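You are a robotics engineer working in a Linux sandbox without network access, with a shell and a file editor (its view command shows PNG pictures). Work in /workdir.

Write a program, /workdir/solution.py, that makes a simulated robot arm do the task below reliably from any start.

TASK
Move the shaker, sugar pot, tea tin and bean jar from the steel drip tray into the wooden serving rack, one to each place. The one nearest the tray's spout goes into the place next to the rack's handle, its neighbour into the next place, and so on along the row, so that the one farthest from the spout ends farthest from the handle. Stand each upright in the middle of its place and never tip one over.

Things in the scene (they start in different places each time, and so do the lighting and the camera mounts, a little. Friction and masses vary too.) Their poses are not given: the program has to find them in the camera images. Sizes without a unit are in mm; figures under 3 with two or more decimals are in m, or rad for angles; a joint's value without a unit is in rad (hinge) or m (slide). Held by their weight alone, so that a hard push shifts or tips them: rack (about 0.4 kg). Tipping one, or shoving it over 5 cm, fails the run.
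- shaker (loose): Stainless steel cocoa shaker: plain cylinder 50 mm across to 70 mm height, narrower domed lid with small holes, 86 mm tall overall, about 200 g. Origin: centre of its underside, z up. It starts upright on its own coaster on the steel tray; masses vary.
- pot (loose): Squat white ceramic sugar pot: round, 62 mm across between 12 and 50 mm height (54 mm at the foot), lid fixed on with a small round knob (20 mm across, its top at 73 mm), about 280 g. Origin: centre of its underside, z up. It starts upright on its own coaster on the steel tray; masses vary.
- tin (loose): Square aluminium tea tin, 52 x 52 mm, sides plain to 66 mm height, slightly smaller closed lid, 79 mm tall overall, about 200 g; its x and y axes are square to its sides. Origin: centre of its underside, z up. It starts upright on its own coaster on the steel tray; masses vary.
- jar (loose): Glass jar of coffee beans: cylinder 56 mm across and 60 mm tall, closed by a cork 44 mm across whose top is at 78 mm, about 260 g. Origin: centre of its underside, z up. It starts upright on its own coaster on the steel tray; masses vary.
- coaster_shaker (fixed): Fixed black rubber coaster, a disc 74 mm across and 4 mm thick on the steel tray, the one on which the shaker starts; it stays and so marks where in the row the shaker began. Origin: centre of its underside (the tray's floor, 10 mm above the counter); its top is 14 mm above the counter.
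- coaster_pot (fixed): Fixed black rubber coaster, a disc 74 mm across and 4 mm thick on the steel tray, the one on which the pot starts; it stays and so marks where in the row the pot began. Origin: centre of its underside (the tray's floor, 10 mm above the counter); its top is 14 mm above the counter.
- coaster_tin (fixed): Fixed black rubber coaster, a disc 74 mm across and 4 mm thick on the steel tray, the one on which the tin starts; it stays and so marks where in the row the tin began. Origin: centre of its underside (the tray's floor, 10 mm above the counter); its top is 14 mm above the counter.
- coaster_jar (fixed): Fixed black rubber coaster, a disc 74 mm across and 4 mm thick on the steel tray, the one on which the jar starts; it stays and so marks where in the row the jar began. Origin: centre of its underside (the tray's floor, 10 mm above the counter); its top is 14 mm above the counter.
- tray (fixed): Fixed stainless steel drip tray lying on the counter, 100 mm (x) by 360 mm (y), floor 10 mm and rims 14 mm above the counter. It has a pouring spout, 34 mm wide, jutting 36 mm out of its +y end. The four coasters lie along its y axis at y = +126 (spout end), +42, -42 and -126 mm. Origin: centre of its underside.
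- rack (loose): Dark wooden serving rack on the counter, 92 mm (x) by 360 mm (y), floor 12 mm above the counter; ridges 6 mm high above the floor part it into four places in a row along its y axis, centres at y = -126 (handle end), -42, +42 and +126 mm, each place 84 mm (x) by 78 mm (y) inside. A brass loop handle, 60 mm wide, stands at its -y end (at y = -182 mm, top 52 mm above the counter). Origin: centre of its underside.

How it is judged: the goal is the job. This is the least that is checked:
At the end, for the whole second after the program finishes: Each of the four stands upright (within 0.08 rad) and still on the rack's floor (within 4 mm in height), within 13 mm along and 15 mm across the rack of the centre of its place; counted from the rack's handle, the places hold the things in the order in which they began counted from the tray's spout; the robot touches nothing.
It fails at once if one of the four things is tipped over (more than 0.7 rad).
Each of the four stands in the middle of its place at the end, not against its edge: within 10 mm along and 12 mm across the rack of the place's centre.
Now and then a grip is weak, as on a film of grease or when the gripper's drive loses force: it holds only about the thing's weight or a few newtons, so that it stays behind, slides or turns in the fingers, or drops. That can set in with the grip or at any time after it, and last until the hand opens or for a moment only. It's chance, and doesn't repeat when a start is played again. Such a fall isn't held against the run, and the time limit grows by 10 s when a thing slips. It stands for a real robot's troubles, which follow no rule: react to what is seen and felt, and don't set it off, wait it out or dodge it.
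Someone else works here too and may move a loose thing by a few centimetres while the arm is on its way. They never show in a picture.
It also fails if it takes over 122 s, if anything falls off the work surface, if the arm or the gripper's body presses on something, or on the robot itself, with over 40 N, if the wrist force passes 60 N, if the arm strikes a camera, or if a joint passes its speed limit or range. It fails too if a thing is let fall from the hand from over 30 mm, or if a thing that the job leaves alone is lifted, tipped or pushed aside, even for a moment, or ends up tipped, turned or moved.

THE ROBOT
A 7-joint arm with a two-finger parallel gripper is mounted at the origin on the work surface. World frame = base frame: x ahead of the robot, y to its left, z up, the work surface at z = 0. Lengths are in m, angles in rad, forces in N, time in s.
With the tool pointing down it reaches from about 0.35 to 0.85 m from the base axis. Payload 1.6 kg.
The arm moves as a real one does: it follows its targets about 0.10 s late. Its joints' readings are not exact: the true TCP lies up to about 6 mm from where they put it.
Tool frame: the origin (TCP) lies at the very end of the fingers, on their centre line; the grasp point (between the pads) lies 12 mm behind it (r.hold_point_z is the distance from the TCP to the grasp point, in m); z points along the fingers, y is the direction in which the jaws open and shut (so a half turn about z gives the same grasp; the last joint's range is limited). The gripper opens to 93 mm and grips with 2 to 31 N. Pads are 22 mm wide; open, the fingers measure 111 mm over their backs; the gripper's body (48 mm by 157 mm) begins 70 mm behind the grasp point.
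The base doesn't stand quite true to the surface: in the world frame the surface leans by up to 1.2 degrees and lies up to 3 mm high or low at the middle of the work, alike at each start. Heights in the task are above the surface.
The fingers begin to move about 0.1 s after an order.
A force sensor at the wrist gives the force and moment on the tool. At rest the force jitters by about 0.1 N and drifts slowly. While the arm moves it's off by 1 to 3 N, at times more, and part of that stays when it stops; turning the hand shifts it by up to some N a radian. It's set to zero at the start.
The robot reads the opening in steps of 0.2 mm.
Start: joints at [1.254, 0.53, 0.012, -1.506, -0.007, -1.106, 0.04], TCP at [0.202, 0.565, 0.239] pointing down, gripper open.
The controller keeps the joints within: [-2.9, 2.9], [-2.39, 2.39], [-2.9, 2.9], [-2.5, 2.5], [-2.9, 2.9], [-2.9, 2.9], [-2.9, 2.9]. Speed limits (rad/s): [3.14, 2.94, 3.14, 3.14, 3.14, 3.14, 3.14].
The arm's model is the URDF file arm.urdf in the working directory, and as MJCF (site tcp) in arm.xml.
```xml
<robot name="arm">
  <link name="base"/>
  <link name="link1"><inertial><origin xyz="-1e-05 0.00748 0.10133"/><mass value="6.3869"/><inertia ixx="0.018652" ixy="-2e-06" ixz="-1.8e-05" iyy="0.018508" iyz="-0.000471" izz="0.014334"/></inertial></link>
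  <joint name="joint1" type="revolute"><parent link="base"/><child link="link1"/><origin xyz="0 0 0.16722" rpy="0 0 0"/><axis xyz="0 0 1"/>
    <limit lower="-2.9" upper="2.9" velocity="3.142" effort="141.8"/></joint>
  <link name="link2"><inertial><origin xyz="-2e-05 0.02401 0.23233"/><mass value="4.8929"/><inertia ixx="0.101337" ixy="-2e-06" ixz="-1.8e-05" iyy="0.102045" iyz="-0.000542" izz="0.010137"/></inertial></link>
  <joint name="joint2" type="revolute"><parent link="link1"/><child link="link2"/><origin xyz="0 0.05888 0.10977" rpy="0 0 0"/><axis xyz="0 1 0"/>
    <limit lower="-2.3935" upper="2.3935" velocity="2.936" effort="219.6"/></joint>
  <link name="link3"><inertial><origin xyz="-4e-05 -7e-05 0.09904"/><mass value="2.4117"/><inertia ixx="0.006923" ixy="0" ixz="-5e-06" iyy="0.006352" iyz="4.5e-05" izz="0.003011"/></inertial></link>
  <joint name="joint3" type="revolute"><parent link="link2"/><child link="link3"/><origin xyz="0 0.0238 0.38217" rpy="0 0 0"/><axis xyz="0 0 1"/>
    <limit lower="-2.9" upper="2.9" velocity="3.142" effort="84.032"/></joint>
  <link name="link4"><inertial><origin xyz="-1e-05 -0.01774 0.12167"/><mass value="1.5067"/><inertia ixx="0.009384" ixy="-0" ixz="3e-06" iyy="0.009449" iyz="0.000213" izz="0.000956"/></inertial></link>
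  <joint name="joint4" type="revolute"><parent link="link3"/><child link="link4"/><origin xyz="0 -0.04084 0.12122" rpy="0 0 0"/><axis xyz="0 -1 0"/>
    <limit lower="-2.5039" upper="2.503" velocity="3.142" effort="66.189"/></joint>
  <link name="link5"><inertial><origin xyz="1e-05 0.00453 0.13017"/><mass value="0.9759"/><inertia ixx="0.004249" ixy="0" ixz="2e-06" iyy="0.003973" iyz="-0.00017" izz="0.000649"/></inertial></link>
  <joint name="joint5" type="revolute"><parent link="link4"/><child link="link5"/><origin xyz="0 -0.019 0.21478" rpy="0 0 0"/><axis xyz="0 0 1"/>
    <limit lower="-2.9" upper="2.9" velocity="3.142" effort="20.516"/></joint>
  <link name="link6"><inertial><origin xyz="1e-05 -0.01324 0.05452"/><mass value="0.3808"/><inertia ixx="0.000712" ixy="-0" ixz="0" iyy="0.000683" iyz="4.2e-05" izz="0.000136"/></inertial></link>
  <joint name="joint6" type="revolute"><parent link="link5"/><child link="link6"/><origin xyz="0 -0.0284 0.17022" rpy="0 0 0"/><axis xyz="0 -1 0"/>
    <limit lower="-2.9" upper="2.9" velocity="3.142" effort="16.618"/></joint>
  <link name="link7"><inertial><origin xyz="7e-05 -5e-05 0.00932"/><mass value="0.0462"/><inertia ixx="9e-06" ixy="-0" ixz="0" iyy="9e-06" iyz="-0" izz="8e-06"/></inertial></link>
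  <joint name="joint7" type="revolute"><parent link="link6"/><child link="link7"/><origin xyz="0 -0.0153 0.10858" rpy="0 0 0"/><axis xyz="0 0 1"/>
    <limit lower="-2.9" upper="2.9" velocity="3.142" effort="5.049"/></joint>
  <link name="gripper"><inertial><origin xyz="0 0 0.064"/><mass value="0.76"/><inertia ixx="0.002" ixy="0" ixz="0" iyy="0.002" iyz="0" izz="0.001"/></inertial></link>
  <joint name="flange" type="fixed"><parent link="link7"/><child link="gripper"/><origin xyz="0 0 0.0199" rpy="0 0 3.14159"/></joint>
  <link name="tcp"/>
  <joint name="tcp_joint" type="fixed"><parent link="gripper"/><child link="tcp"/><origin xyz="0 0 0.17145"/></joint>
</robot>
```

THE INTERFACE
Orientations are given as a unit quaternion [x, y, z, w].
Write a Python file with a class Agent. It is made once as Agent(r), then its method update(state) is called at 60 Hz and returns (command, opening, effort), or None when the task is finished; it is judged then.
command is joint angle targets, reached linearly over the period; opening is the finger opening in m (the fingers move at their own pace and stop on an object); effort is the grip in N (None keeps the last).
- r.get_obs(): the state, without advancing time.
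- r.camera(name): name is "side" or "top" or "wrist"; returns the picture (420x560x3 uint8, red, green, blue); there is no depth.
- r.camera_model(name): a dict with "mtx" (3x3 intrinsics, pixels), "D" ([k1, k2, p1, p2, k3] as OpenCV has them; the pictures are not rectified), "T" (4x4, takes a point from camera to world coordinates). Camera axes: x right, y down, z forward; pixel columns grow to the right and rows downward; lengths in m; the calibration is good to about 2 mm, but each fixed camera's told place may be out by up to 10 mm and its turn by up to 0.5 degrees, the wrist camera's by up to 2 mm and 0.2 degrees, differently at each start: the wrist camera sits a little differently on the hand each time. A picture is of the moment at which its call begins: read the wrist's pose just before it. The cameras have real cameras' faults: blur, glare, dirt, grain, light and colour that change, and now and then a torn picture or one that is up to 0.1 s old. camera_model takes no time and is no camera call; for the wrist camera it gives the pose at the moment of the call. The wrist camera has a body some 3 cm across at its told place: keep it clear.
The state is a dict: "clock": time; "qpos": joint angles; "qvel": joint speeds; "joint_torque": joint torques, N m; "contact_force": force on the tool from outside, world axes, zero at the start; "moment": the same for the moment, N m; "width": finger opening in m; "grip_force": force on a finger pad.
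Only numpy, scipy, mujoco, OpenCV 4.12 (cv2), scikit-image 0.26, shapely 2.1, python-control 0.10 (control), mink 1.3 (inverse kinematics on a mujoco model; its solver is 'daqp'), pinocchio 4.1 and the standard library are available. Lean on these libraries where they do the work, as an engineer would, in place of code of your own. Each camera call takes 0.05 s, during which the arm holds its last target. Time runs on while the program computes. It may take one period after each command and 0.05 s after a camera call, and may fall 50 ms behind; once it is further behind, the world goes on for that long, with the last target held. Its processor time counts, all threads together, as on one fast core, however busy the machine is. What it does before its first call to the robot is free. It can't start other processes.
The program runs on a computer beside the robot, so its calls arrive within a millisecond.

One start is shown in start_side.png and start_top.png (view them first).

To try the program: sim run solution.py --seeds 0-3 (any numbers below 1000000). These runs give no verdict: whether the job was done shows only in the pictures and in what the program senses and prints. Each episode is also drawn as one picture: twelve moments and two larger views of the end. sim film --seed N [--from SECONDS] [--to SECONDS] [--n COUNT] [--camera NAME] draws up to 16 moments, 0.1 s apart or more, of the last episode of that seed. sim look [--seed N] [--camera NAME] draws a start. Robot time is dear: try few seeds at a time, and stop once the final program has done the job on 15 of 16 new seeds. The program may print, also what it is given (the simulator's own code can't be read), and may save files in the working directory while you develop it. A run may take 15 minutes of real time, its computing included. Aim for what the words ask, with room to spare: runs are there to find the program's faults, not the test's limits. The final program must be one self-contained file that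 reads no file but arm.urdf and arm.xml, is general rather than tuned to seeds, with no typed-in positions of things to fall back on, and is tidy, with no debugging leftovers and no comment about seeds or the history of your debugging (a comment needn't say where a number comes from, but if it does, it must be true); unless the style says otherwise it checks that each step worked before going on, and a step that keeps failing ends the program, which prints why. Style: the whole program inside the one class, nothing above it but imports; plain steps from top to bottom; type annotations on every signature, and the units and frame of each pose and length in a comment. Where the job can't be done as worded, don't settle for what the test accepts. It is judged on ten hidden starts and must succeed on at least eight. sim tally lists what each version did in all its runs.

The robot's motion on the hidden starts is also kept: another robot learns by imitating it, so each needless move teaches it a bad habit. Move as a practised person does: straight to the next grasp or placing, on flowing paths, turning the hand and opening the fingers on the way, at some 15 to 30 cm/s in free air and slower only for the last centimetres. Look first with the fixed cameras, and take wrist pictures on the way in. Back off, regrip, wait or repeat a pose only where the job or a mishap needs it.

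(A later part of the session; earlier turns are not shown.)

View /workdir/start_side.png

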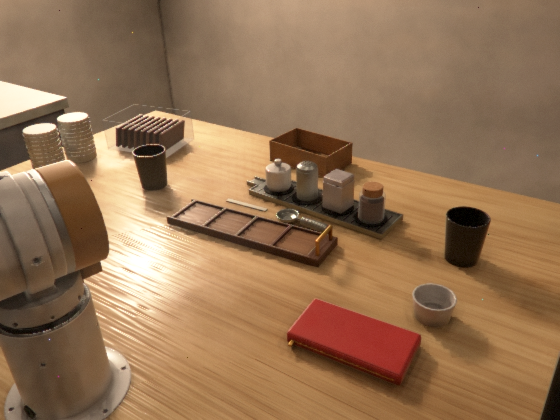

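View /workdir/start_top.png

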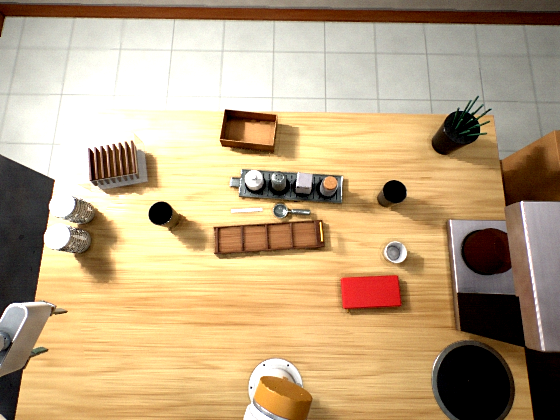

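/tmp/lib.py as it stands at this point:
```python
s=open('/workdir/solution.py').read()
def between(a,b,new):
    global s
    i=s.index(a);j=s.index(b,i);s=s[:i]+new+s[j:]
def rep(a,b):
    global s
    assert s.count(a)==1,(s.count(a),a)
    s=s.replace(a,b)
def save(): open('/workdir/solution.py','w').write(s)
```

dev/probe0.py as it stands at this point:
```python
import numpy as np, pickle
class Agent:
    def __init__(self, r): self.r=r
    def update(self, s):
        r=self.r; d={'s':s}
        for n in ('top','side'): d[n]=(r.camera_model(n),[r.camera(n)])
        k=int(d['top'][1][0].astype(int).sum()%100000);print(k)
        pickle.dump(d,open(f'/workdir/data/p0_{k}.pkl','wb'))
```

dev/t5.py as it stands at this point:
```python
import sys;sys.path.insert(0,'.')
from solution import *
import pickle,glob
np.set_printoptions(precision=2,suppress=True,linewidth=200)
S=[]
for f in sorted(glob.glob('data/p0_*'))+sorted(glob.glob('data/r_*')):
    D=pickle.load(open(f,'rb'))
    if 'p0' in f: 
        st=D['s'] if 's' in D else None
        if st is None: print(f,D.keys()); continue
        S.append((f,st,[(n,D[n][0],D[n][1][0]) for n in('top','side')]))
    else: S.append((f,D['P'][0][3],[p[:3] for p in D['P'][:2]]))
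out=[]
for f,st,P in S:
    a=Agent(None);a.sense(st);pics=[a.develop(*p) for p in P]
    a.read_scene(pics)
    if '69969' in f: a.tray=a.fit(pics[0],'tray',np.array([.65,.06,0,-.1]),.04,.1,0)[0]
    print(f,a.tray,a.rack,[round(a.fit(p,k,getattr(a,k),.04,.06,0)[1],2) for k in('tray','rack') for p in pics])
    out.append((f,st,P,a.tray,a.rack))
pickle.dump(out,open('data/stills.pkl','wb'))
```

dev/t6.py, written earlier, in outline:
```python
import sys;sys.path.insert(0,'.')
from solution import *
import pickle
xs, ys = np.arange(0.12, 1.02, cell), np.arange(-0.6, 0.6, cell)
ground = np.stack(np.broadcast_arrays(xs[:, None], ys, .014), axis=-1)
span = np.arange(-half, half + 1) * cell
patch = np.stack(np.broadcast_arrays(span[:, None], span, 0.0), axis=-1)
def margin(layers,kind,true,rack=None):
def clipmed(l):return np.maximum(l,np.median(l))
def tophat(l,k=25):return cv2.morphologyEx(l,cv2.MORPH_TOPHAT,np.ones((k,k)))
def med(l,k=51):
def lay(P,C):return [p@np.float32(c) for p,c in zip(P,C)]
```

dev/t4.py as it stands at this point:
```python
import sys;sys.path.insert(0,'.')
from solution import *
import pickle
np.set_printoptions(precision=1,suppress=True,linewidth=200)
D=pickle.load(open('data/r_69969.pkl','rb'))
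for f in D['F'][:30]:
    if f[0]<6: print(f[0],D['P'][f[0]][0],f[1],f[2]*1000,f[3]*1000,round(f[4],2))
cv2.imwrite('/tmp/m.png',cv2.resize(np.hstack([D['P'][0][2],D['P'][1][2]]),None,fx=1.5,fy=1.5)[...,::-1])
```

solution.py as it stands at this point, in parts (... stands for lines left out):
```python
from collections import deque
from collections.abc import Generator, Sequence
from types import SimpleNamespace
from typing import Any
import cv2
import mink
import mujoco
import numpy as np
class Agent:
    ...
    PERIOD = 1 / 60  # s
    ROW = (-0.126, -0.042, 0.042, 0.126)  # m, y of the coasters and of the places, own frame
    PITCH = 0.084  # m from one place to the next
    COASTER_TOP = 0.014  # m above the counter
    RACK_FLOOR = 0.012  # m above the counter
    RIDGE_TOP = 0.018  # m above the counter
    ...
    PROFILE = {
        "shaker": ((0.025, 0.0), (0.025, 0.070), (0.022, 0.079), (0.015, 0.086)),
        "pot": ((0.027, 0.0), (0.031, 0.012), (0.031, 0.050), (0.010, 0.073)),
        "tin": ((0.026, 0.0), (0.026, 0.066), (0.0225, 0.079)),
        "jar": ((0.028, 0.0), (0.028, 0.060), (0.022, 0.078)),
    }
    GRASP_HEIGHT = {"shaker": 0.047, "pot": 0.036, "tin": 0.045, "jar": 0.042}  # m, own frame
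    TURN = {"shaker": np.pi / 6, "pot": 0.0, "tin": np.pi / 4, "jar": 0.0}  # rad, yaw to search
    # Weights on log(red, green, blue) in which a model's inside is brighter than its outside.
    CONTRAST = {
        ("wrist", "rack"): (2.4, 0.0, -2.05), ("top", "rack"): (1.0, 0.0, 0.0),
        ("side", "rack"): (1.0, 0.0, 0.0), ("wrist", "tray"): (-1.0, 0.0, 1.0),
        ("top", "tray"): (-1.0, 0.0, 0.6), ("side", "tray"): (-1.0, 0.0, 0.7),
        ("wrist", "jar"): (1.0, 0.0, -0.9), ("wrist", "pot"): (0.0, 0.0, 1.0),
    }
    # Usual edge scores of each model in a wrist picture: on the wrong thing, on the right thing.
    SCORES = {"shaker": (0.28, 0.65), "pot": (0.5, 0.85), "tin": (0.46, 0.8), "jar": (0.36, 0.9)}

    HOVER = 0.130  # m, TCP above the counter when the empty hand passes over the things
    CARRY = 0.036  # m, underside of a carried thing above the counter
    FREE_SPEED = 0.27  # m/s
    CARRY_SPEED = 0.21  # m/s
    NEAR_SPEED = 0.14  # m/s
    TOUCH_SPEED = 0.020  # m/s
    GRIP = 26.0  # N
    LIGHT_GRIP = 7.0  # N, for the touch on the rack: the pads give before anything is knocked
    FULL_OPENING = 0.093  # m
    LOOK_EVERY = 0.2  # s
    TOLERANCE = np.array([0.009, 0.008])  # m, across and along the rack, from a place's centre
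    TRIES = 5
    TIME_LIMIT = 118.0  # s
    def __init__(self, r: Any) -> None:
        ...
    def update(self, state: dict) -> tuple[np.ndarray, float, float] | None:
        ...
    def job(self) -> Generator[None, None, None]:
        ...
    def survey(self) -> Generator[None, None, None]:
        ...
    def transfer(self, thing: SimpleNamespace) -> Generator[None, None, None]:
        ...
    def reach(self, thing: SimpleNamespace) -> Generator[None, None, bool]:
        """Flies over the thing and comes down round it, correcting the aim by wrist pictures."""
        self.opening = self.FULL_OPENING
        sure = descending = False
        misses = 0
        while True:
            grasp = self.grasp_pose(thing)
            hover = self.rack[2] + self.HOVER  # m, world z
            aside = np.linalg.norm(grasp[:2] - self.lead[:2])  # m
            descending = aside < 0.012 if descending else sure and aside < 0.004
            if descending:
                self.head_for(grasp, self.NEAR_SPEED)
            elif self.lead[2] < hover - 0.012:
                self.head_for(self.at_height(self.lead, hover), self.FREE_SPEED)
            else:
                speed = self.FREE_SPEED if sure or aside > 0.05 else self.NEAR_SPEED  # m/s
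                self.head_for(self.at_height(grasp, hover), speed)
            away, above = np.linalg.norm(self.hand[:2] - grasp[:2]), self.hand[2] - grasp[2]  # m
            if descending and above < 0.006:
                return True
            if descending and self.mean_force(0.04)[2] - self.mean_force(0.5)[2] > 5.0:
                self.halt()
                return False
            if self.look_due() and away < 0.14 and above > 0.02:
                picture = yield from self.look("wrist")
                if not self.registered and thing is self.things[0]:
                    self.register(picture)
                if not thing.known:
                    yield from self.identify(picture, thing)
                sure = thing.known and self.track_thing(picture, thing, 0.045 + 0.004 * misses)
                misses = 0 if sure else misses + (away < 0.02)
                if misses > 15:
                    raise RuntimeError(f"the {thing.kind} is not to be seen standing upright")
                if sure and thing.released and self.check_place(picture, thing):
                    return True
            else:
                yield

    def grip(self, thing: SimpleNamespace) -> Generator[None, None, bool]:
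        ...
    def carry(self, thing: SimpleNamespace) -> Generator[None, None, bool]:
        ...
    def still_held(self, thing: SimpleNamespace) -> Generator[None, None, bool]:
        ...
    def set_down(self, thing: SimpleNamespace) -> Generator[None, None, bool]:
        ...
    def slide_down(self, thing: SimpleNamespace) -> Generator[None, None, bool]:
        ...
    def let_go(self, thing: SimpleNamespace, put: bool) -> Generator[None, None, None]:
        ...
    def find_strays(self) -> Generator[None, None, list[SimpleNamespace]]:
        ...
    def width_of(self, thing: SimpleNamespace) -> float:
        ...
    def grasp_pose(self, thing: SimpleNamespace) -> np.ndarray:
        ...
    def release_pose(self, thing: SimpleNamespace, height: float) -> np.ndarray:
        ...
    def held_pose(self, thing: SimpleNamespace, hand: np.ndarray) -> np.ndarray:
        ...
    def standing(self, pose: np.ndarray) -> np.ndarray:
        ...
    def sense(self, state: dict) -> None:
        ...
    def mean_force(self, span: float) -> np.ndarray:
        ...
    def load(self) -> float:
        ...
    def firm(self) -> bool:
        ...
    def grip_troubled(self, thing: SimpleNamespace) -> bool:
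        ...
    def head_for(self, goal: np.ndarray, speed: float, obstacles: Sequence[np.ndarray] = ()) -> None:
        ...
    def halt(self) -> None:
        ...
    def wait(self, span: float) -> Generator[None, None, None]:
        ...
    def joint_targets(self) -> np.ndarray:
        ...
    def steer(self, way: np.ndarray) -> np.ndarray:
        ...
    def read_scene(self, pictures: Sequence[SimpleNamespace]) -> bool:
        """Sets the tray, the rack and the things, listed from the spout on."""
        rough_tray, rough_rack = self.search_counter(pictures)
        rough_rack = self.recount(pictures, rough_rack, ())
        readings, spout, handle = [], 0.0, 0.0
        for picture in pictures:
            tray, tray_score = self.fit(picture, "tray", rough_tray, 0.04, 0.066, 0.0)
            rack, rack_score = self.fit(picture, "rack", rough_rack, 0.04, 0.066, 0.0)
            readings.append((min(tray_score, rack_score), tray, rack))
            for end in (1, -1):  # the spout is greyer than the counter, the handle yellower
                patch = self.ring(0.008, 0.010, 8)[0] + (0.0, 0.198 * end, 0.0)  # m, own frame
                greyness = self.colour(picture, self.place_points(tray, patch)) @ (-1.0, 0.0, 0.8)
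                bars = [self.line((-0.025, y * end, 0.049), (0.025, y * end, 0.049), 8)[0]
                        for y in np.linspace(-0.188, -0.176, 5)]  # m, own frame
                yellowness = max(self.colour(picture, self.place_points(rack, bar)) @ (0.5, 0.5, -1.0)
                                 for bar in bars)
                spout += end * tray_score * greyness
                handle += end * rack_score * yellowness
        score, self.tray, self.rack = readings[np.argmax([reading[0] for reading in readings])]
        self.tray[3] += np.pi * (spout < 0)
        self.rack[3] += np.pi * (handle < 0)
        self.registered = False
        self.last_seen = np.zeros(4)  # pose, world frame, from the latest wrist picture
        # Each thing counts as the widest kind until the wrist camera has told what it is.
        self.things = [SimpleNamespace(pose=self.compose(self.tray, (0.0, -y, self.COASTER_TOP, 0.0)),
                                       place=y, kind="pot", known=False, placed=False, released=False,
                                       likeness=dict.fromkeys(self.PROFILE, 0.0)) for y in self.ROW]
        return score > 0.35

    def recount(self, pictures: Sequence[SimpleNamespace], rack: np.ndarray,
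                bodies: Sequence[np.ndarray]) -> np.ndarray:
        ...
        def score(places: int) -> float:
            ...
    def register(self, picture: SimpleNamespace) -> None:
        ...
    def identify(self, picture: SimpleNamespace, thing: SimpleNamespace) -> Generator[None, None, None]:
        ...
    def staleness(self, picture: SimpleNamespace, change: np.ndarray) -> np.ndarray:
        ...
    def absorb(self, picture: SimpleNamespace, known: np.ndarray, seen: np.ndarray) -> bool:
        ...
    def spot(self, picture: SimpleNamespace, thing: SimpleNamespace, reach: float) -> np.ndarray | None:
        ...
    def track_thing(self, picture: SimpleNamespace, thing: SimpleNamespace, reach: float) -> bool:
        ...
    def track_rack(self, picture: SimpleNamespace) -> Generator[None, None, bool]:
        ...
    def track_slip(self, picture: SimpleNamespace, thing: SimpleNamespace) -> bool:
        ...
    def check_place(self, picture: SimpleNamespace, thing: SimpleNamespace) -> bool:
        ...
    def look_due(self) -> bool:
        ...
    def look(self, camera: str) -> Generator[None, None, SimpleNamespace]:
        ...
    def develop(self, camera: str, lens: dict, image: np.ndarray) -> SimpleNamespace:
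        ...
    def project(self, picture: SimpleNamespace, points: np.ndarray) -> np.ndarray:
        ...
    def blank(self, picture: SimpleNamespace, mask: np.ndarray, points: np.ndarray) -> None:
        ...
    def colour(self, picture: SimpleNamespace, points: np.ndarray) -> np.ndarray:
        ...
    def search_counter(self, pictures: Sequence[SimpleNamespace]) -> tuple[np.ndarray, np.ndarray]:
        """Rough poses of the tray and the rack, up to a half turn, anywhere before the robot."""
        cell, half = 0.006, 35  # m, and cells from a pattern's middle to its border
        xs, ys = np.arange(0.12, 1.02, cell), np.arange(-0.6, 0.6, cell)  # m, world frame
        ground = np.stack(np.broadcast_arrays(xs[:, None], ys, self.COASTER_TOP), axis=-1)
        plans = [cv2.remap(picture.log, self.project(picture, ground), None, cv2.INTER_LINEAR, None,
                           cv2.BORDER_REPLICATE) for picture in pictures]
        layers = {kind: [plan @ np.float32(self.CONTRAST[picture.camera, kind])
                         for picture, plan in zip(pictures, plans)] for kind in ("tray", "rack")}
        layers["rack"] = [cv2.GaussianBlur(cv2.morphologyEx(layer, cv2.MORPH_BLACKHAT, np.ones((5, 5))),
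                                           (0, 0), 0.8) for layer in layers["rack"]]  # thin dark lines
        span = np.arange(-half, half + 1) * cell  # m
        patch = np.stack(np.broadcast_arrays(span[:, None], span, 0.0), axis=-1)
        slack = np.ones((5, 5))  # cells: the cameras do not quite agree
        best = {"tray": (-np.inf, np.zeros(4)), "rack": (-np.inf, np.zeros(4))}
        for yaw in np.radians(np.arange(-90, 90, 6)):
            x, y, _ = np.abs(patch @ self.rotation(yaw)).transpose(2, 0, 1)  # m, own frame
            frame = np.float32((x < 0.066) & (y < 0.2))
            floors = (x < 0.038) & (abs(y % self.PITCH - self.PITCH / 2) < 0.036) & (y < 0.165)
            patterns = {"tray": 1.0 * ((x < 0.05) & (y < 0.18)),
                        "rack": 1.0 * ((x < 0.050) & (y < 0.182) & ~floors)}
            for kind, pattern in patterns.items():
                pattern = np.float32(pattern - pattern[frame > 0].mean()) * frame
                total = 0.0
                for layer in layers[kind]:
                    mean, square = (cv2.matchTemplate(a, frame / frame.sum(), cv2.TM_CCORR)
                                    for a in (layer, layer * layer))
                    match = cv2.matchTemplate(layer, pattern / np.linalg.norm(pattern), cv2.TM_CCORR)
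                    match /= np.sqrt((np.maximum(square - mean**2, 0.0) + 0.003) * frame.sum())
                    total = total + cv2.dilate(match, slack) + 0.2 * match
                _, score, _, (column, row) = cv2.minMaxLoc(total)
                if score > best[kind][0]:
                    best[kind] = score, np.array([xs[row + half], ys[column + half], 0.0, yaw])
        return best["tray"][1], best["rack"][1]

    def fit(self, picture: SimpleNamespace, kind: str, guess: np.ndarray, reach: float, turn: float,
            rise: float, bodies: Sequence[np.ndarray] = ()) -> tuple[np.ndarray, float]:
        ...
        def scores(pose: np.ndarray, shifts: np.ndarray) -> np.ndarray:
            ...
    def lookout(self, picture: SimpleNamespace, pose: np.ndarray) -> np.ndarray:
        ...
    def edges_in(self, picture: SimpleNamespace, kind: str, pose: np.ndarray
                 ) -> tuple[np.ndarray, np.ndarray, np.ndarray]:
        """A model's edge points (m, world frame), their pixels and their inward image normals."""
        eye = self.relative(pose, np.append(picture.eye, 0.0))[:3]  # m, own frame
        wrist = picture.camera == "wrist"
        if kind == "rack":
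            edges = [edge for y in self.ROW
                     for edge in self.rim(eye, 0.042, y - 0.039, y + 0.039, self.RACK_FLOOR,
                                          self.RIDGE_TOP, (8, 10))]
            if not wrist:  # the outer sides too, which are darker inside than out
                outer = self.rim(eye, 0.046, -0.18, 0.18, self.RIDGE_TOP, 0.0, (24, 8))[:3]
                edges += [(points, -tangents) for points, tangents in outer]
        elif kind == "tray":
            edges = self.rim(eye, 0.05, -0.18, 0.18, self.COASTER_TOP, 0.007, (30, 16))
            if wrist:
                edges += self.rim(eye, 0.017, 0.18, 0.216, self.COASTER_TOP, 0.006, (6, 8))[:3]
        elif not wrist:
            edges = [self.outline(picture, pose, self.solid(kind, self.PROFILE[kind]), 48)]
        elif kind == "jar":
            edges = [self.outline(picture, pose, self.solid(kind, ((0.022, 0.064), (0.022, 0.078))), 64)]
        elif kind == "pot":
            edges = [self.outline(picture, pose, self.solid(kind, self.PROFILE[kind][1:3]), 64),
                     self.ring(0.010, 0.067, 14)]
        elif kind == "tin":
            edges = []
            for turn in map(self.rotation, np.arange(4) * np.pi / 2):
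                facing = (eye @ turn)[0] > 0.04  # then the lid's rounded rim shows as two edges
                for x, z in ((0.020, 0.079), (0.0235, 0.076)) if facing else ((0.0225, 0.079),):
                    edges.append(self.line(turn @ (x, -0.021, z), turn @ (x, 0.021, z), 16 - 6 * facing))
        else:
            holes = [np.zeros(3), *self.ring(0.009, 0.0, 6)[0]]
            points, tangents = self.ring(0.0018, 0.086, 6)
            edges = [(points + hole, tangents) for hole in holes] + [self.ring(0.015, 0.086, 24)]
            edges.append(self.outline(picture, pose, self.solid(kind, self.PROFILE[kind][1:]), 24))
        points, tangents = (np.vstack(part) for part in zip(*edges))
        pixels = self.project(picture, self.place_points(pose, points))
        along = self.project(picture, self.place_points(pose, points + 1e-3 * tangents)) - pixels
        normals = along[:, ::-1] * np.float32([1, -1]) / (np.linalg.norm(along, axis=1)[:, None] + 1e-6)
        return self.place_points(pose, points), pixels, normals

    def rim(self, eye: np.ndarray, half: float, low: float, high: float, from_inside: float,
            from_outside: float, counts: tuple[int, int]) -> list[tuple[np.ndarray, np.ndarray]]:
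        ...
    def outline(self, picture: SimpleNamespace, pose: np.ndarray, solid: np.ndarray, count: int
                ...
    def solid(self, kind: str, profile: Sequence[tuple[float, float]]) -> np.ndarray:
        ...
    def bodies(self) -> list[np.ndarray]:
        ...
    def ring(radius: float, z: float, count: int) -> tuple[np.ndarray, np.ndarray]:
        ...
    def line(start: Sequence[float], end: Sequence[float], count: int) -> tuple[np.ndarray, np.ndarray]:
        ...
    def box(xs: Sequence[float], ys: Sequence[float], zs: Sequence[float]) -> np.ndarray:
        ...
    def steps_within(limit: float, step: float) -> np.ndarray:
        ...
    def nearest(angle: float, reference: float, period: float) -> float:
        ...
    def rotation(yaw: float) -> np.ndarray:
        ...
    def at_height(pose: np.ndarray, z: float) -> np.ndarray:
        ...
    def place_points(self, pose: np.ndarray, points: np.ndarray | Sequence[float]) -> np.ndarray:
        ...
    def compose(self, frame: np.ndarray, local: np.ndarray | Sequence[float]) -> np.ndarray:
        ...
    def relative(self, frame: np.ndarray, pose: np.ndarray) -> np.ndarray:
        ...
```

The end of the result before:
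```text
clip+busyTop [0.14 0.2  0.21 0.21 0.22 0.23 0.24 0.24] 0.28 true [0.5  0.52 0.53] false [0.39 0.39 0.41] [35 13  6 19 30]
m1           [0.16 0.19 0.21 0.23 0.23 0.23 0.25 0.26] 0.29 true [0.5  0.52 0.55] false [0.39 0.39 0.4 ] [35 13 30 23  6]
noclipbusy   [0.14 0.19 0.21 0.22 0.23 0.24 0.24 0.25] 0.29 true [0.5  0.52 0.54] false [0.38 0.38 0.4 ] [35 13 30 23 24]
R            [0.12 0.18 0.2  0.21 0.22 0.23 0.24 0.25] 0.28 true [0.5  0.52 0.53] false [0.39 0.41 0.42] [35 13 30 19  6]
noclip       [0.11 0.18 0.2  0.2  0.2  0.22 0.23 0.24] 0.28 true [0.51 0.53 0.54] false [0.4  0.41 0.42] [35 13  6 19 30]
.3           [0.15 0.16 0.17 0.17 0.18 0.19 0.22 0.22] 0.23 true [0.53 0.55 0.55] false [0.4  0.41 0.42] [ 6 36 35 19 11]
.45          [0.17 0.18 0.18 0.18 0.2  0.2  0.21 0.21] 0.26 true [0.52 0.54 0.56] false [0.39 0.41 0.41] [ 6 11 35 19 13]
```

```bash
cd /workdir && cat > /tmp/ed.py <<'E'
from lib import *
rep('''        layers["rack"] = [cv2.GaussianBlur(''','''        # The tray is greyer than the counter (redder things are beside the point) and full of edges.
        layers["tray"] = [np.maximum(layer, np.median(layer)) for layer in layers["tray"]]
        layers["tray"] += [cv2.morphologyEx(plan[..., 1], cv2.MORPH_GRADIENT, np.ones((3, 3))).clip(0, 1)
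                           for picture, plan in zip(pictures, plans) if picture.camera == "top"]
        layers["rack"] = [cv2.GaussianBlur(''')
rep('''                    raise RuntimeError(f"the {thing.kind} is not to be seen standing upright")''','''                    name = thing.kind if thing.known else "next thing"
                    raise RuntimeError(f"the {name} is not to be seen standing upright under the hand")''')
save()
E
cd /tmp && python ed.py && cd /workdir && sim run dev/probe0.py --seeds 200-247 | grep -c ran; ls data/p0_* | wc -l
```

```text
48
72
```

```bash
cd /workdir && python dev/t5.py | sed 's/data\///' | awk '{print}' > /tmp/o.txt; cat > dev/t7.py <<'E'
import sys;sys.path.insert(0,'dev')
from t6 import *
def sb(p,c,m=.6):return cv2.morphologyEx(p@np.float32(c),cv2.MORPH_GRADIENT,np.ones((3,3))).clip(0,m)
G=(0,1,0)
V={'old':lambda P:lay(P,C0),
'm1':lambda P:[clipmed(l) for l in lay(P,C0)]+[sb(P[0],G,1.)],
}
R={k:[] for k in V};R['rack']=[];tiles=[];ends=[]
for i,(f,st,P,tray,rack) in enumerate(S):
    pl=plans(st,P)
    for k,v in V.items():R[k].append(margin(v(pl),'tray',tray))
    R['rack'].append(margin([cv2.GaussianBlur(cv2.morphologyEx(p[...,0].copy(), cv2.MORPH_BLACKHAT, np.ones((5, 5))),(0, 0), 0.8) for p in pl],'rack',rack))
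    pics=[a.develop(*p) for p in P];e=[]
    for picture in pics:
        t,ts=a.fit(picture,'tray',tray,.04,.066,0);r,rs=a.fit(picture,'rack',rack,.04,.066,0);sp=h=0
        for end in(1,-1):
            patch_ = a.ring(0.008, 0.010, 8)[0] + (0.0, 0.198 * end, 0.0)
            sp+=end*ts*a.colour(picture, a.place_points(t, patch_)) @ (-1.0, 0.0, 0.8)
            bars = [a.line((-0.025, y * end, 0.049), (0.025, y * end, 0.049), 8)[0] for y in np.linspace(-0.188, -0.176, 5)]
            h+=end*rs*max(a.colour(picture, a.place_points(r, bar)) @ (0.5, 0.5, -1.0) for bar in bars)
        e+=[sp,h,ts,rs,np.linalg.norm((t-tray)[:2]),np.linalg.norm((r-rack)[:2])]
    ends.append(e)
    if 'p0' in f:
        p=pics[1];im=(np.exp(p.log)-15).clip(0,255).astype('u1')
        for k,q in(('tray',tray),('rack',rack)):
            for u in a.edges_in(p,k,q)[1]:cv2.circle(im,(int(u[0]),int(u[1])),1,(0,255,0),-1)
        for pt in(a.place_points(tray,(0,.2,.01)),a.place_points(rack,(0,-.182,.05))):cv2.circle(im,tuple(a.project(p,pt).astype(int).tolist()),9,(0,0,255),2)
        tiles.append(cv2.resize(im[90:350,140:480],(210,160),interpolation=cv2.INTER_AREA))
cv2.imwrite('/tmp/m.png',np.vstack([np.hstack(tiles[i:i+9]) for i in range(0,72,9)])[...,::-1])
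for k,r in R.items():
    r=np.array(r);m=r[:,0]-r[:,1];print(f'{k:12}',np.sort(m)[:8],np.median(m).round(2),'true',np.sort(r[:,0])[:3],'false',np.sort(r[:,1])[-3:],np.argsort(m)[:5])
E_=np.array(ends)
for n,v in(('spout',E_[:,0]+E_[:,6]),('spTop',E_[:,0]),('spSide',E_[:,6]),('handle',E_[:,1]+E_[:,7]),('hTop',E_[:,1]),('hSide',E_[:,7]),('best',np.maximum(E_[:,2:4].min(1),E_[:,8:10].min(1))),('disagree',-np.maximum(E_[:,4],E_[:,10])*1000),('disagreeR',-np.maximum(E_[:,5],E_[:,11])*1000)):print(n,np.sort(v)[:8],np.median(v).round(2),np.argsort(v)[:5])
print('yaw',np.ptp([s[3][3] for s in S]),np.ptp([s[4][3] for s in S]))
E
python dev/t7.py
```

View /tmp/m.png

```text
old          [-0.02  0.04  0.07  0.12  0.18  0.19  0.2   0.21] 0.31 true [0.49 0.51 0.52] false [0.46 0.48 0.54] [83 37 78 62 69]
m1           [0.07 0.16 0.19 0.21 0.21 0.21 0.22 0.23] 0.31 true [0.4  0.5  0.52] false [0.4  0.41 0.43] [62 83 37 69 78]
rack         [0.22 0.22 0.24 0.25 0.25 0.25 0.25 0.25] 0.34 true [0.54 0.54 0.55] false [0.42 0.42 0.44] [62 34 40  4 79]
spout [0.15 0.18 0.2  0.23 0.25 0.26 0.27 0.29] 0.64 [37 78 19 32 33]
spTop [0.03 0.04 0.09 0.17 0.18 0.2  0.2  0.22] 0.54 [37 78 62 90  5]
spSide [-0.2  -0.15 -0.15 -0.14 -0.13 -0.12 -0.09 -0.09] 0.1 [74 26 32 33 80]
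handle [0.39 0.44 0.44 0.52 0.54 0.54 0.56 0.58] 0.86 [27 32 49 43 58]
hTop [0.17 0.25 0.25 0.26 0.32 0.33 0.33 0.34] 0.54 [32 27 58 64 14]
hSide [0.01 0.08 0.08 0.09 0.11 0.14 0.14 0.16] 0.31 [49 70 19 73 74]
best [0.49 0.49 0.5  0.52 0.59 0.59 0.61 0.67] 0.88 [90  5 37 78 62]
disagree [-43.17 -42.62 -40.43 -33.11 -31.6  -27.89 -27.77 -27.51] -16.03 [19 58 36 84  9]
disagreeR [-34.4  -33.47 -31.53 -29.08 -27.88 -27.88 -27.51 -27.47] -13.5 [36 58 49 18 87]
yaw 0.30520420868530274 0.29333392017416954
```

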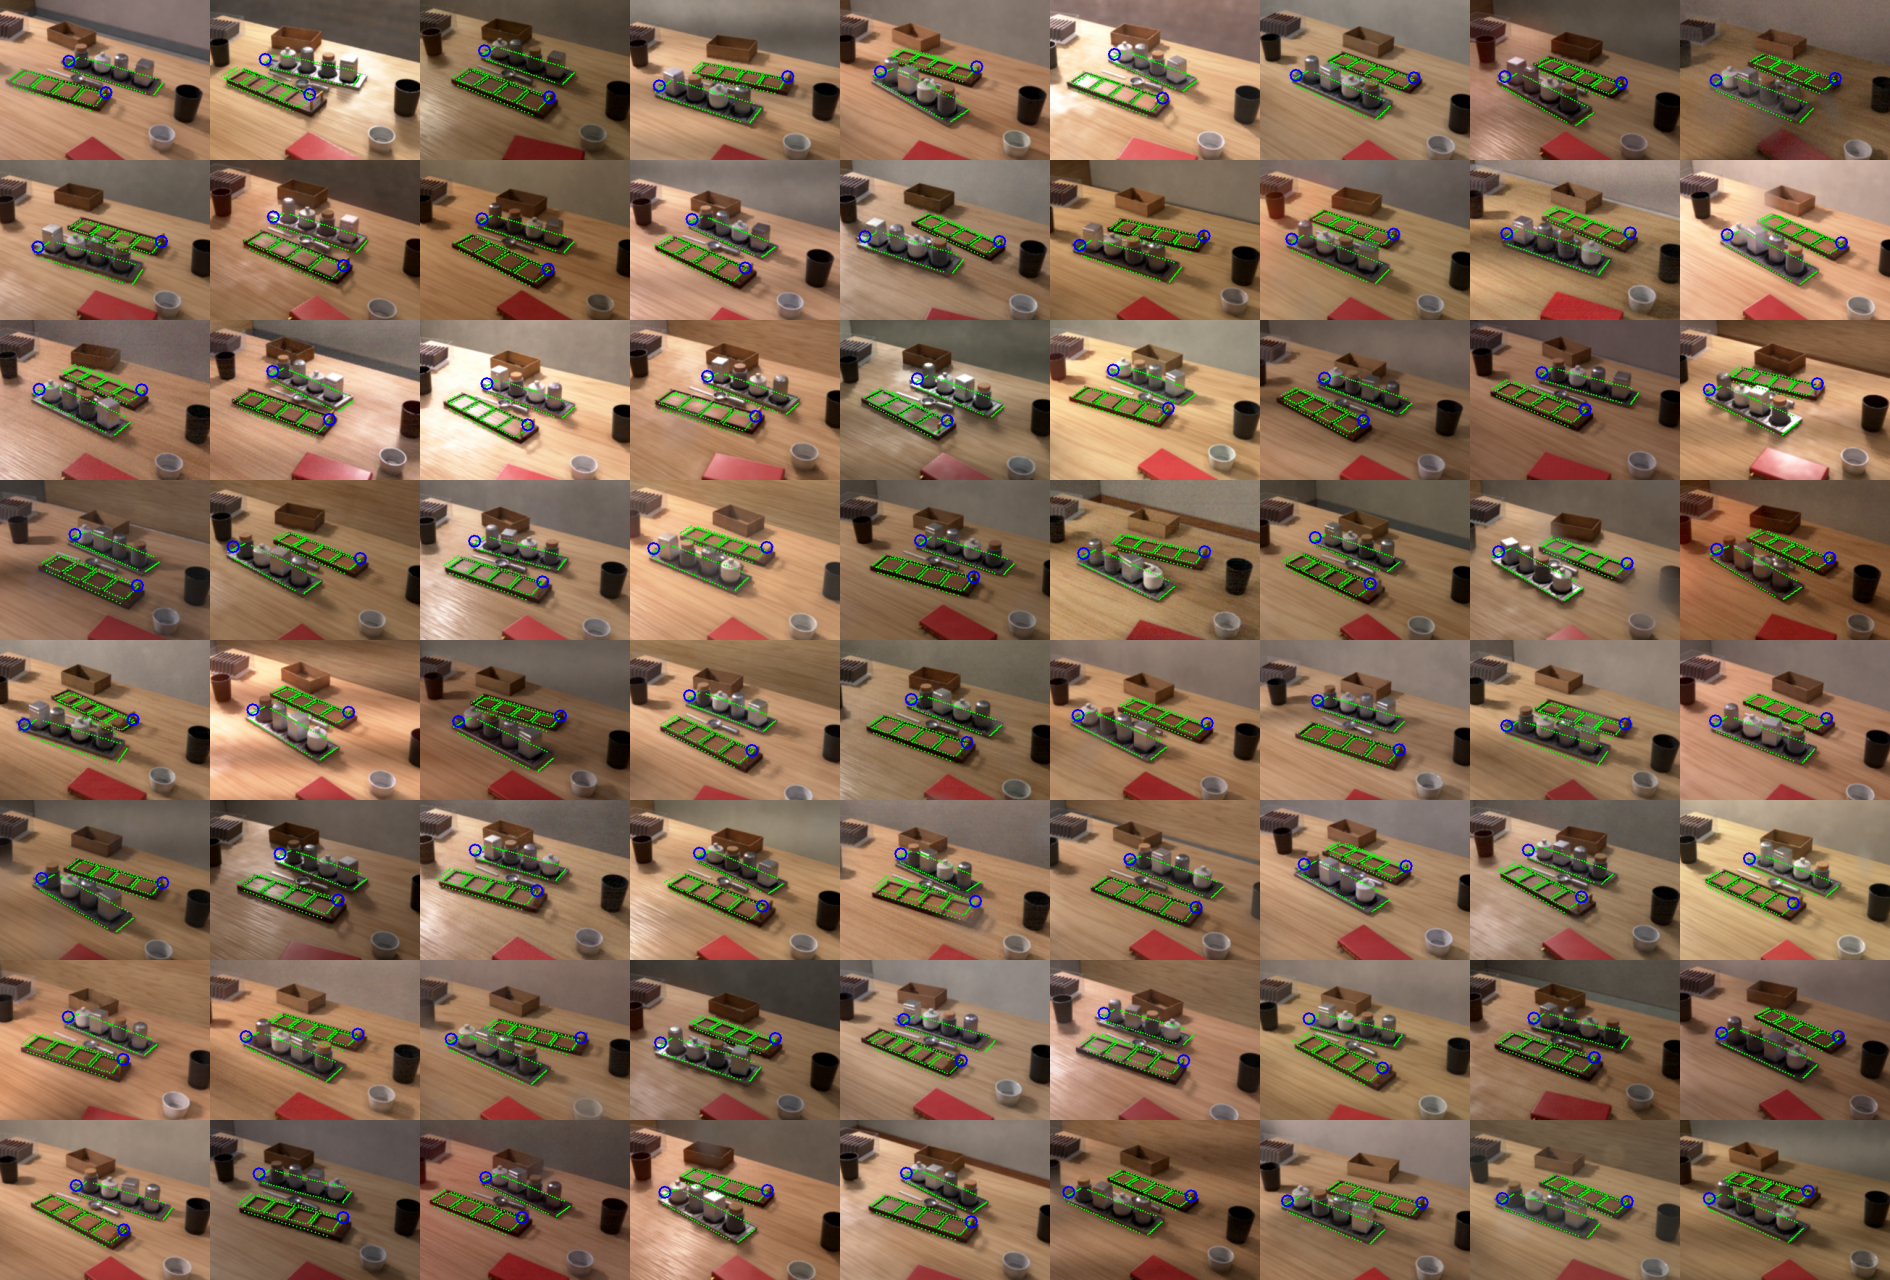

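```bash
cd /workdir && cat > dev/t8.py <<'E'
import sys;sys.path.insert(0,'dev')
from t6 import *
rows=[]
for i in(62,37,90,19,74,32):
    f,st,P,tray,rack=S[i];a.sense(st);a.lenses={};row=[]
    for p in [a.develop(*p) for p in P]:
        im=(np.exp(p.log)-15).clip(0,255).astype('u1');c=a.project(p,tray[:3]).astype(int)
        t,ts=a.fit(p,'tray',tray,.04,.066,0);print(i,f,p.camera,(t-tray)*1000,ts)
        im=cv2.resize(im,None,fx=3,fy=3)
        for u in a.edges_in(p,'tray',t)[1]:cv2.circle(im,(int(u[0]*3+1),int(u[1]*3+1)),1,(0,255,0),-1)
        for e in(1,-1):
            for u in a.project(p,a.place_points(t,a.ring(.008,.01,8)[0]+(0,.198*e,0))):cv2.circle(im,(int(u[0]*3+1),int(u[1]*3+1)),1,(255,0,0),-1)
        row.append(cv2.getRectSubPix(im,(480,330),(float(c[0]*3),float(c[1]*3))))
    rows.append(np.hstack(row))
cv2.imwrite('/tmp/m.png',np.vstack([np.hstack(rows[i:i+2]) for i in(0,2,4)])[...,::-1])
E
python dev/t8.py
```

View /tmp/m.png

```text
62 data/p0_88223.pkl top [ -9.41 -14.07   0.   -26.86] 0.23775123059749603
62 data/p0_88223.pkl side [-0.02 -0.04 -0.   -0.37] 0.5872241854667664
37 data/p0_57715.pkl top [-11.43 -17.24   0.   -34.38] 0.2920946478843689
37 data/p0_57715.pkl side [ 0.02  0.04 -0.    0.28] 0.4970706105232239
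90 data/r_94869.pkl top [ 0.31 -0.23  0.   -5.16] 0.4855939745903015
90 data/r_94869.pkl side [ 14.81  10.97   0.   -17.06] 0.4273211359977722
19 data/p0_43052.pkl top [0.06 0.06 0.   0.44] 0.8443102836608887
19 data/p0_43052.pkl side [24.68 35.42  0.    5.61] 0.5263757109642029
74 data/r_18482.pkl top [ 0.01  0.03  0.   -0.09] 0.8824123740196228
74 data/r_18482.pkl side [-18.65  12.74   0.     1.84] 0.573123037815094
32 data/p0_54904.pkl top [ 0.03 -0.02  0.   -0.51] 0.8283365368843079
32 data/p0_54904.pkl side [-8.2  21.36 -0.   23.84] 0.581800103187561
```

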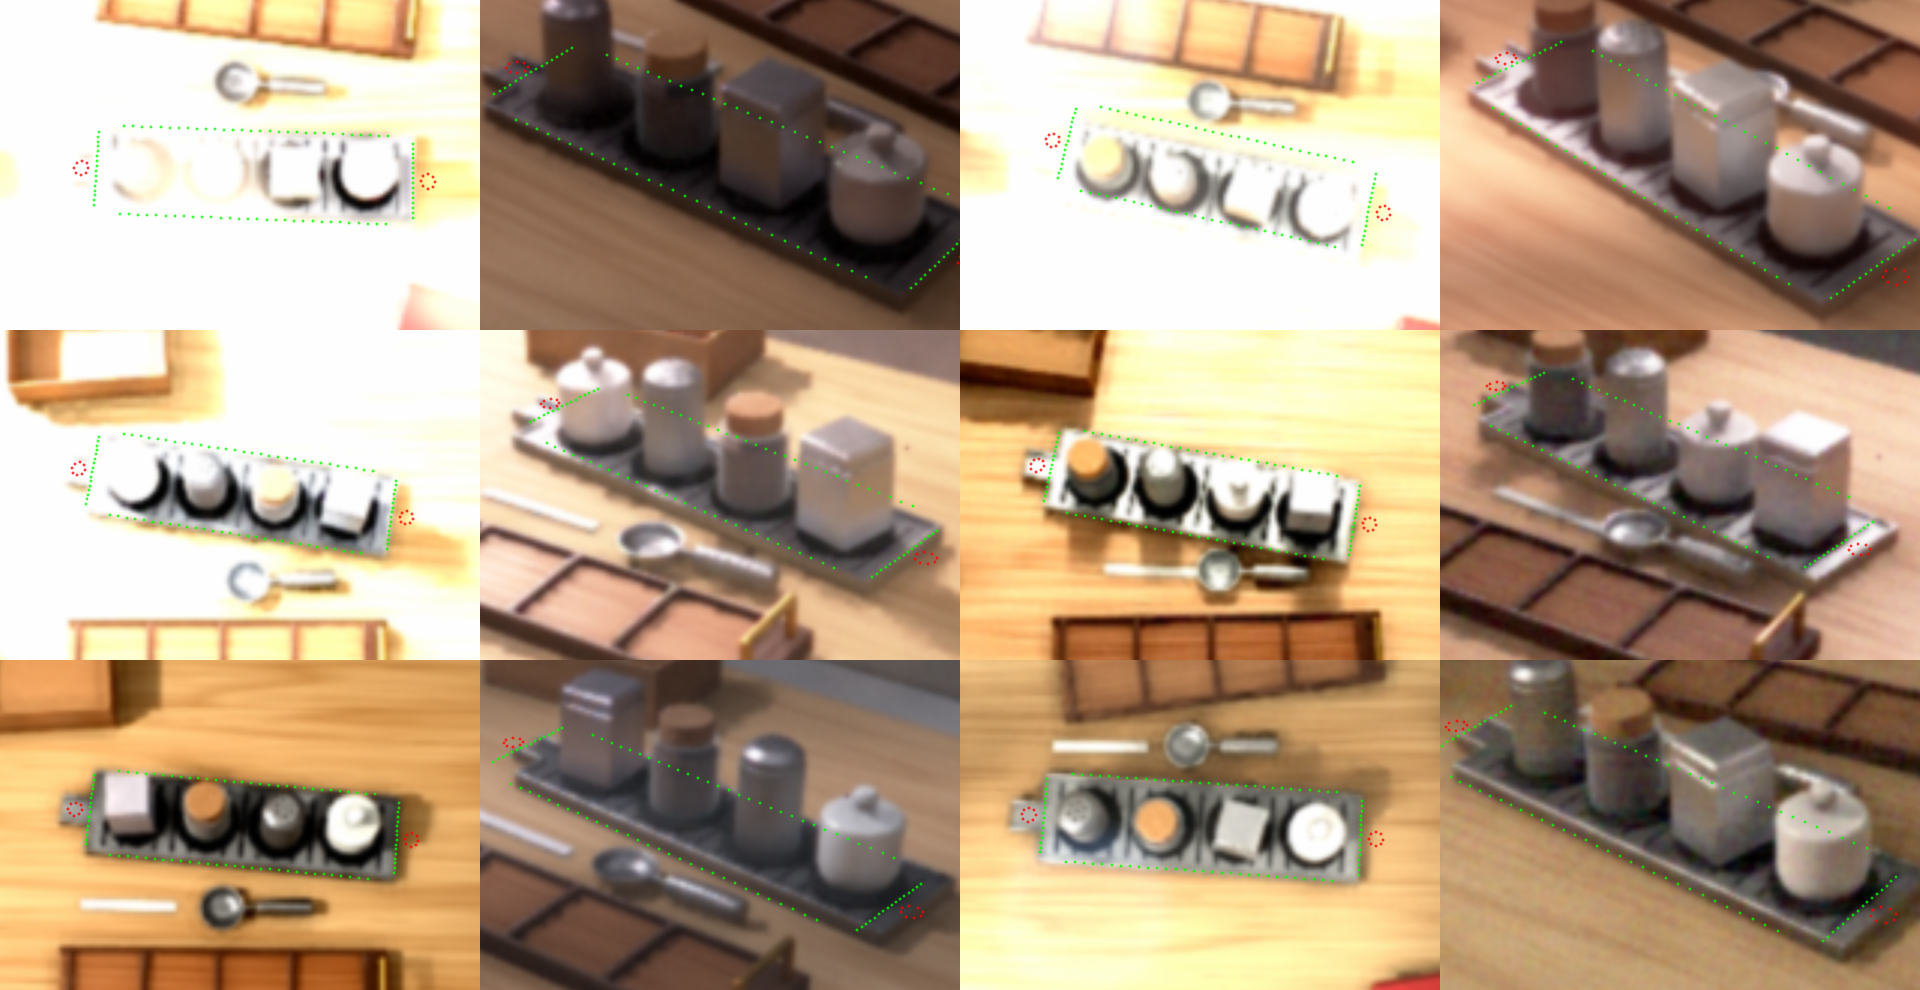

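```bash
cd /workdir && cat > dev/t9.py <<'E'
import sys;sys.path.insert(0,'dev')
from t6 import *
class B(Agent):
    def rim(self,eye,half,low,high,i,o,c):
        if half==.05 and self.z is not None:o=self.z
        return super().rim(eye,half,low,high,i,o,c)
b=B(None);rng=np.random.default_rng(0)
D=[]
for f,st,P,tray,rack in S:
    b.z=None;b.sense(st);b.lenses={};pics=[b.develop(*p) for p in P]
    rough=b.search_counter(pics)[0]
    t,ts=b.fit(pics[0],'tray',rough,.04,.066,0);r0=b.fit(pics[0],'rack',rack,.04,.066,0)[0];r1=b.fit(pics[1],'rack',rack,.04,.066,0)[0]
    D.append((pics[1],rough,t+(r1-r0)*(1,1,0,0),ts))
for c in((-1,0,.7),(-1,0,.85),(-1,0,1),(-2,0,2),(-2,0,1.8)):
  for z in(.007,.0):
    for mask in(0,1):
        b.z=z;b.CONTRAST=dict(Agent.CONTRAST);b.CONTRAST['side','tray']=c;E_=[];V=[];Sc=[]
        for p,rough,t,ts in D:
            bod=[b.place_points(b.compose(rough,(0,y,.014,0)),b.solid('pot',((.031,0.02),(.031,.075)))) for y in b.ROW] if mask else ()
            q,s=b.fit(p,'tray',rough,.04,.066,0,bod);Sc.append(s)
            if ts>.7:E_.append((q-t)*1000)
            V.append(sum(e*s*b.colour(p,b.place_points(q,b.ring(.008,.01,8)[0]+(0,.198*e,0)))@(-1,0,1) for e in(1,-1)))
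        E_=np.array(E_);n=np.linalg.norm(E_[:,:2],axis=1)
        print(c,z,mask,'bias',E_.mean(0),'err',np.percentile(n,[50,90,100]),'vote',np.sort(V)[:6],np.median(V).round(2),'score',np.percentile(Sc,[0,50,100]))
E
python dev/t9.py
```

```text
(-1, 0, 0.7) 0.007 0 bias [ 5.65  5.48 -0.    8.13] err [10.77 18.35 26.99] vote [-0.13 -0.1  -0.05 -0.03 -0.02  0.06] 0.18 score [0.37 0.51 0.61]
(-1, 0, 0.7) 0.007 1 bias [10.58  6.65 -0.   -2.9 ] err [12.76 26.14 31.62] vote [-0.16 -0.16 -0.14 -0.13 -0.13 -0.1 ] 0.25 score [0.52 0.75 0.88]
(-1, 0, 0.7) 0.0 0 bias [ 9.67  9.78 -0.    0.73] err [18.25 25.96 36.31] vote [-0.13 -0.13 -0.12 -0.11 -0.11 -0.07] 0.11 score [0.36 0.5  0.59]
(-1, 0, 0.7) 0.0 1 bias [18.62 10.16 -0.   -0.12] err [23.51 33.32 38.23] vote [-0.21 -0.2  -0.19 -0.18 -0.18 -0.16] 0.14 score [0.49 0.74 0.83]
(-1, 0, 0.85) 0.007 0 bias [ 7.75  5.18 -0.   10.31] err [10.02 13.53 25.09] vote [0.07 0.07 0.07 0.08 0.09 0.1 ] 0.19 score [0.39 0.53 0.61]
(-1, 0, 0.85) 0.007 1 bias [ 8.69  5.36 -0.   10.15] err [10.1  15.38 27.21] vote [-0.14  0.09  0.1   0.1   0.11  0.11] 0.29 score [0.58 0.77 0.89]
(-1, 0, 0.85) 0.0 0 bias [13.98  9.34 -0.   10.67] err [19.25 24.6  44.35] vote [-0.01 -0.    0.01  0.01  0.01  0.02] 0.13 score [0.34 0.48 0.57]
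(-1, 0, 0.85) 0.0 1 bias [17.08  9.25 -0.   10.2 ] err [19.65 23.63 29.95] vote [-0.    0.01  0.01  0.02  0.02  0.03] 0.2 score [0.55 0.75 0.81]
(-1, 0, 1) 0.007 0 bias [ 7.8   5.1  -0.   12.46] err [ 8.78 14.83 20.88] vote [0.07 0.07 0.07 0.08 0.08 0.09] 0.2 score [0.44 0.53 0.62]
(-1, 0, 1) 0.007 1 bias [ 8.15  5.12 -0.   11.13] err [ 9.11 15.03 20.74] vote [0.1  0.1  0.11 0.11 0.12 0.12] 0.31 score [0.62 0.8  0.91]
(-1, 0, 1) 0.0 0 bias [15.89  9.31 -0.   10.79] err [19.18 24.7  36.52] vote [-0.    0.01  0.01  0.02  0.02  0.02] 0.14 score [0.33 0.48 0.57]
(-1, 0, 1) 0.0 1 bias [16.85  9.14 -0.   10.65] err [19.41 24.23 39.92] vote [-0.    0.01  0.03  0.03  0.04  0.04] 0.21 score [0.43 0.76 0.82]
(-2, 0, 2) 0.007 0 bias [ 7.76  5.08 -0.   11.51] err [ 8.73 14.78 20.92] vote [0.07 0.07 0.08 0.08 0.08 0.09] 0.2 score [0.45 0.56 0.65]
(-2, 0, 2) 0.007 1 bias [ 7.99  5.1  -0.   11.38] err [ 8.99 15.05 20.76] vote [0.11 0.11 0.11 0.11 0.13 0.13] 0.32 score [0.66 0.84 0.94]
(-2, 0, 2) 0.0 0 bias [15.44  9.31 -0.    9.19] err [19.12 24.7  36.48] vote [-0.    0.01  0.01  0.01  0.01  0.02] 0.14 score [0.34 0.49 0.6 ]
(-2, 0, 2) 0.0 1 bias [16.1   9.11 -0.   11.57] err [19.17 24.6  39.7 ] vote [-0.    0.01  0.01  0.03  0.03  0.04] 0.22 score [0.41 0.79 0.87]
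(-2, 0, 1.8) 0.007 0 bias [ 7.5   5.   -0.   11.56] err [ 9.48 14.24 21.  ] vote [0.07 0.07 0.08 0.09 0.1  0.11] 0.2 score [0.45 0.56 0.66]
(-2, 0, 1.8) 0.007 1 bias [ 8.24  5.32 -0.   10.98] err [ 9.73 15.37 27.28] vote [-0.14  0.1   0.11  0.11  0.11  0.12] 0.31 score [0.64 0.83 0.94]
(-2, 0, 1.8) 0.0 0 bias [13.14  8.38 -0.   10.51] err [19.03 25.12 57.96] vote [-0.01 -0.    0.01  0.01  0.01  0.01] 0.13 score [0.36 0.51 0.61]
(-2, 0, 1.8) 0.0 1 bias [16.84  9.19 -0.    9.57] err [19.41 24.28 39.07] vote [-0.    0.01  0.03  0.03  0.03  0.03] 0.22 score [0.45 0.79 0.87]
```

```bash
cd /workdir && sed -i 's/^for c in.*/for c in((-1,0,1),):/; s/for z in(.007,.0)/for z in(.007,.011,.014)/' dev/t9.py && python dev/t9.py
```

```text
(-1, 0, 1) 0.007 0 bias [ 7.8   5.1  -0.   12.46] err [ 8.78 14.83 20.88] vote [0.07 0.07 0.07 0.08 0.08 0.09] 0.2 score [0.44 0.53 0.62]
(-1, 0, 1) 0.007 1 bias [ 8.15  5.12 -0.   11.13] err [ 9.11 15.03 20.74] vote [0.1  0.1  0.11 0.11 0.12 0.12] 0.31 score [0.62 0.8  0.91]
(-1, 0, 1) 0.011 0 bias [ 2.87  2.55 -0.    9.97] err [ 3.79  9.65 15.45] vote [0.1  0.11 0.11 0.11 0.12 0.12] 0.23 score [0.45 0.58 0.65]
(-1, 0, 1) 0.011 1 bias [ 3.03  2.53 -0.   10.24] err [ 3.8   9.73 15.63] vote [0.13 0.14 0.15 0.16 0.16 0.17] 0.34 score [0.65 0.83 0.93]
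(-1, 0, 1) 0.014 0 bias [-0.49  0.65  0.   10.56] err [ 3.56  6.85 11.78] vote [0.11 0.11 0.11 0.12 0.14 0.15] 0.25 score [0.42 0.59 0.68]
(-1, 0, 1) 0.014 1 bias [-0.58  0.64 -0.   11.15] err [ 3.71  6.89 11.97] vote [0.13 0.14 0.16 0.16 0.2  0.21] 0.35 score [0.63 0.83 0.92]
```

```bash
cd /workdir && cat > /tmp/ed.py <<'E'
from lib import *
rep('("side", "tray"): (-1.0, 0.0, 0.7)','("side", "tray"): (-1.0, 0.0, 1.0)')
rep('''            edges = self.rim(eye, 0.05, -0.18, 0.18, self.COASTER_TOP, 0.007, (30, 16))
''','''            outer = 0.007 if wrist else self.COASTER_TOP  # m; seen flat, its sides mirror the counter
            edges = self.rim(eye, 0.05, -0.18, 0.18, self.COASTER_TOP, outer, (30, 16))
''')
rep('patch)) @ (-1.0, 0.0, 0.8)','patch)) @ (-1.0, 0.0, 1.0)')
save()
E
cd /tmp && python ed.py && cd /workdir && sed -i "s/if '69969' in f.*/pass/" dev/t5.py && python dev/t5.py >/tmp/o.txt; sed -i "s/@ (-1.0, 0.0, 0.8)/@ (-1.0, 0.0, 1.0)/; s/^'m1':.*/&\n'm1c':lambda P:[clipmed(l) for l in lay(P,[C0[0],(-1,0,1)])]+[sb(P[0],G,1.)],/" dev/t7.py; python dev/t7.py; grep 69969 /tmp/o.txt
```

```text
old          [-0.02  0.04  0.07  0.12  0.18  0.19  0.2   0.21] 0.31 true [0.49 0.51 0.52] false [0.46 0.48 0.54] [83 37 78 62 69]
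m1           [0.07 0.16 0.19 0.21 0.21 0.21 0.22 0.23] 0.31 true [0.4  0.5  0.52] false [0.4  0.41 0.43] [62 83 37 69 78]
m1c          [0.1  0.12 0.19 0.19 0.2  0.22 0.22 0.23] 0.31 true [0.38 0.45 0.45] false [0.4  0.4  0.41] [62 83 37 78 10]
rack         [0.22 0.22 0.24 0.25 0.25 0.25 0.25 0.25] 0.34 true [0.54 0.54 0.55] false [0.42 0.42 0.44] [62 34 40  4 79]
spout [0.35 0.35 0.37 0.38 0.38 0.48 0.51 0.52] 0.95 [37 78 62 87  1]
spTop [0.04 0.05 0.11 0.23 0.25 0.26 0.26 0.27] 0.7 [37 78 62 90  5]
spSide [0.11 0.11 0.11 0.12 0.14 0.15 0.15 0.15] 0.25 [83 87 65  1 80]
handle [0.39 0.44 0.44 0.52 0.54 0.54 0.56 0.58] 0.86 [27 32 49 43 58]
hTop [0.17 0.25 0.25 0.26 0.32 0.33 0.33 0.34] 0.54 [32 27 58 64 14]
hSide [0.01 0.08 0.08 0.09 0.11 0.14 0.14 0.16] 0.31 [49 70 19 73 74]
best [0.53 0.57 0.57 0.6  0.61 0.64 0.65 0.72] 0.87 [62 78 37  5 90]
disagree [-36.1  -30.98 -30.84 -27.18 -27.11 -27.04 -26.81 -26.56] -12.37 [49 36 58 72  1]
disagreeR [-34.4  -33.47 -31.53 -29.08 -27.88 -27.88 -27.51 -27.47] -13.5 [36 58 49 18 87]
yaw 0.3036386579181186 0.29333392017416954
data/r_69969.pkl [ 0.66  0.08 -0.   -0.14] [ 0.47 -0.03 -0.    0.05] [0.72, 0.54, 0.86, 0.88]
```

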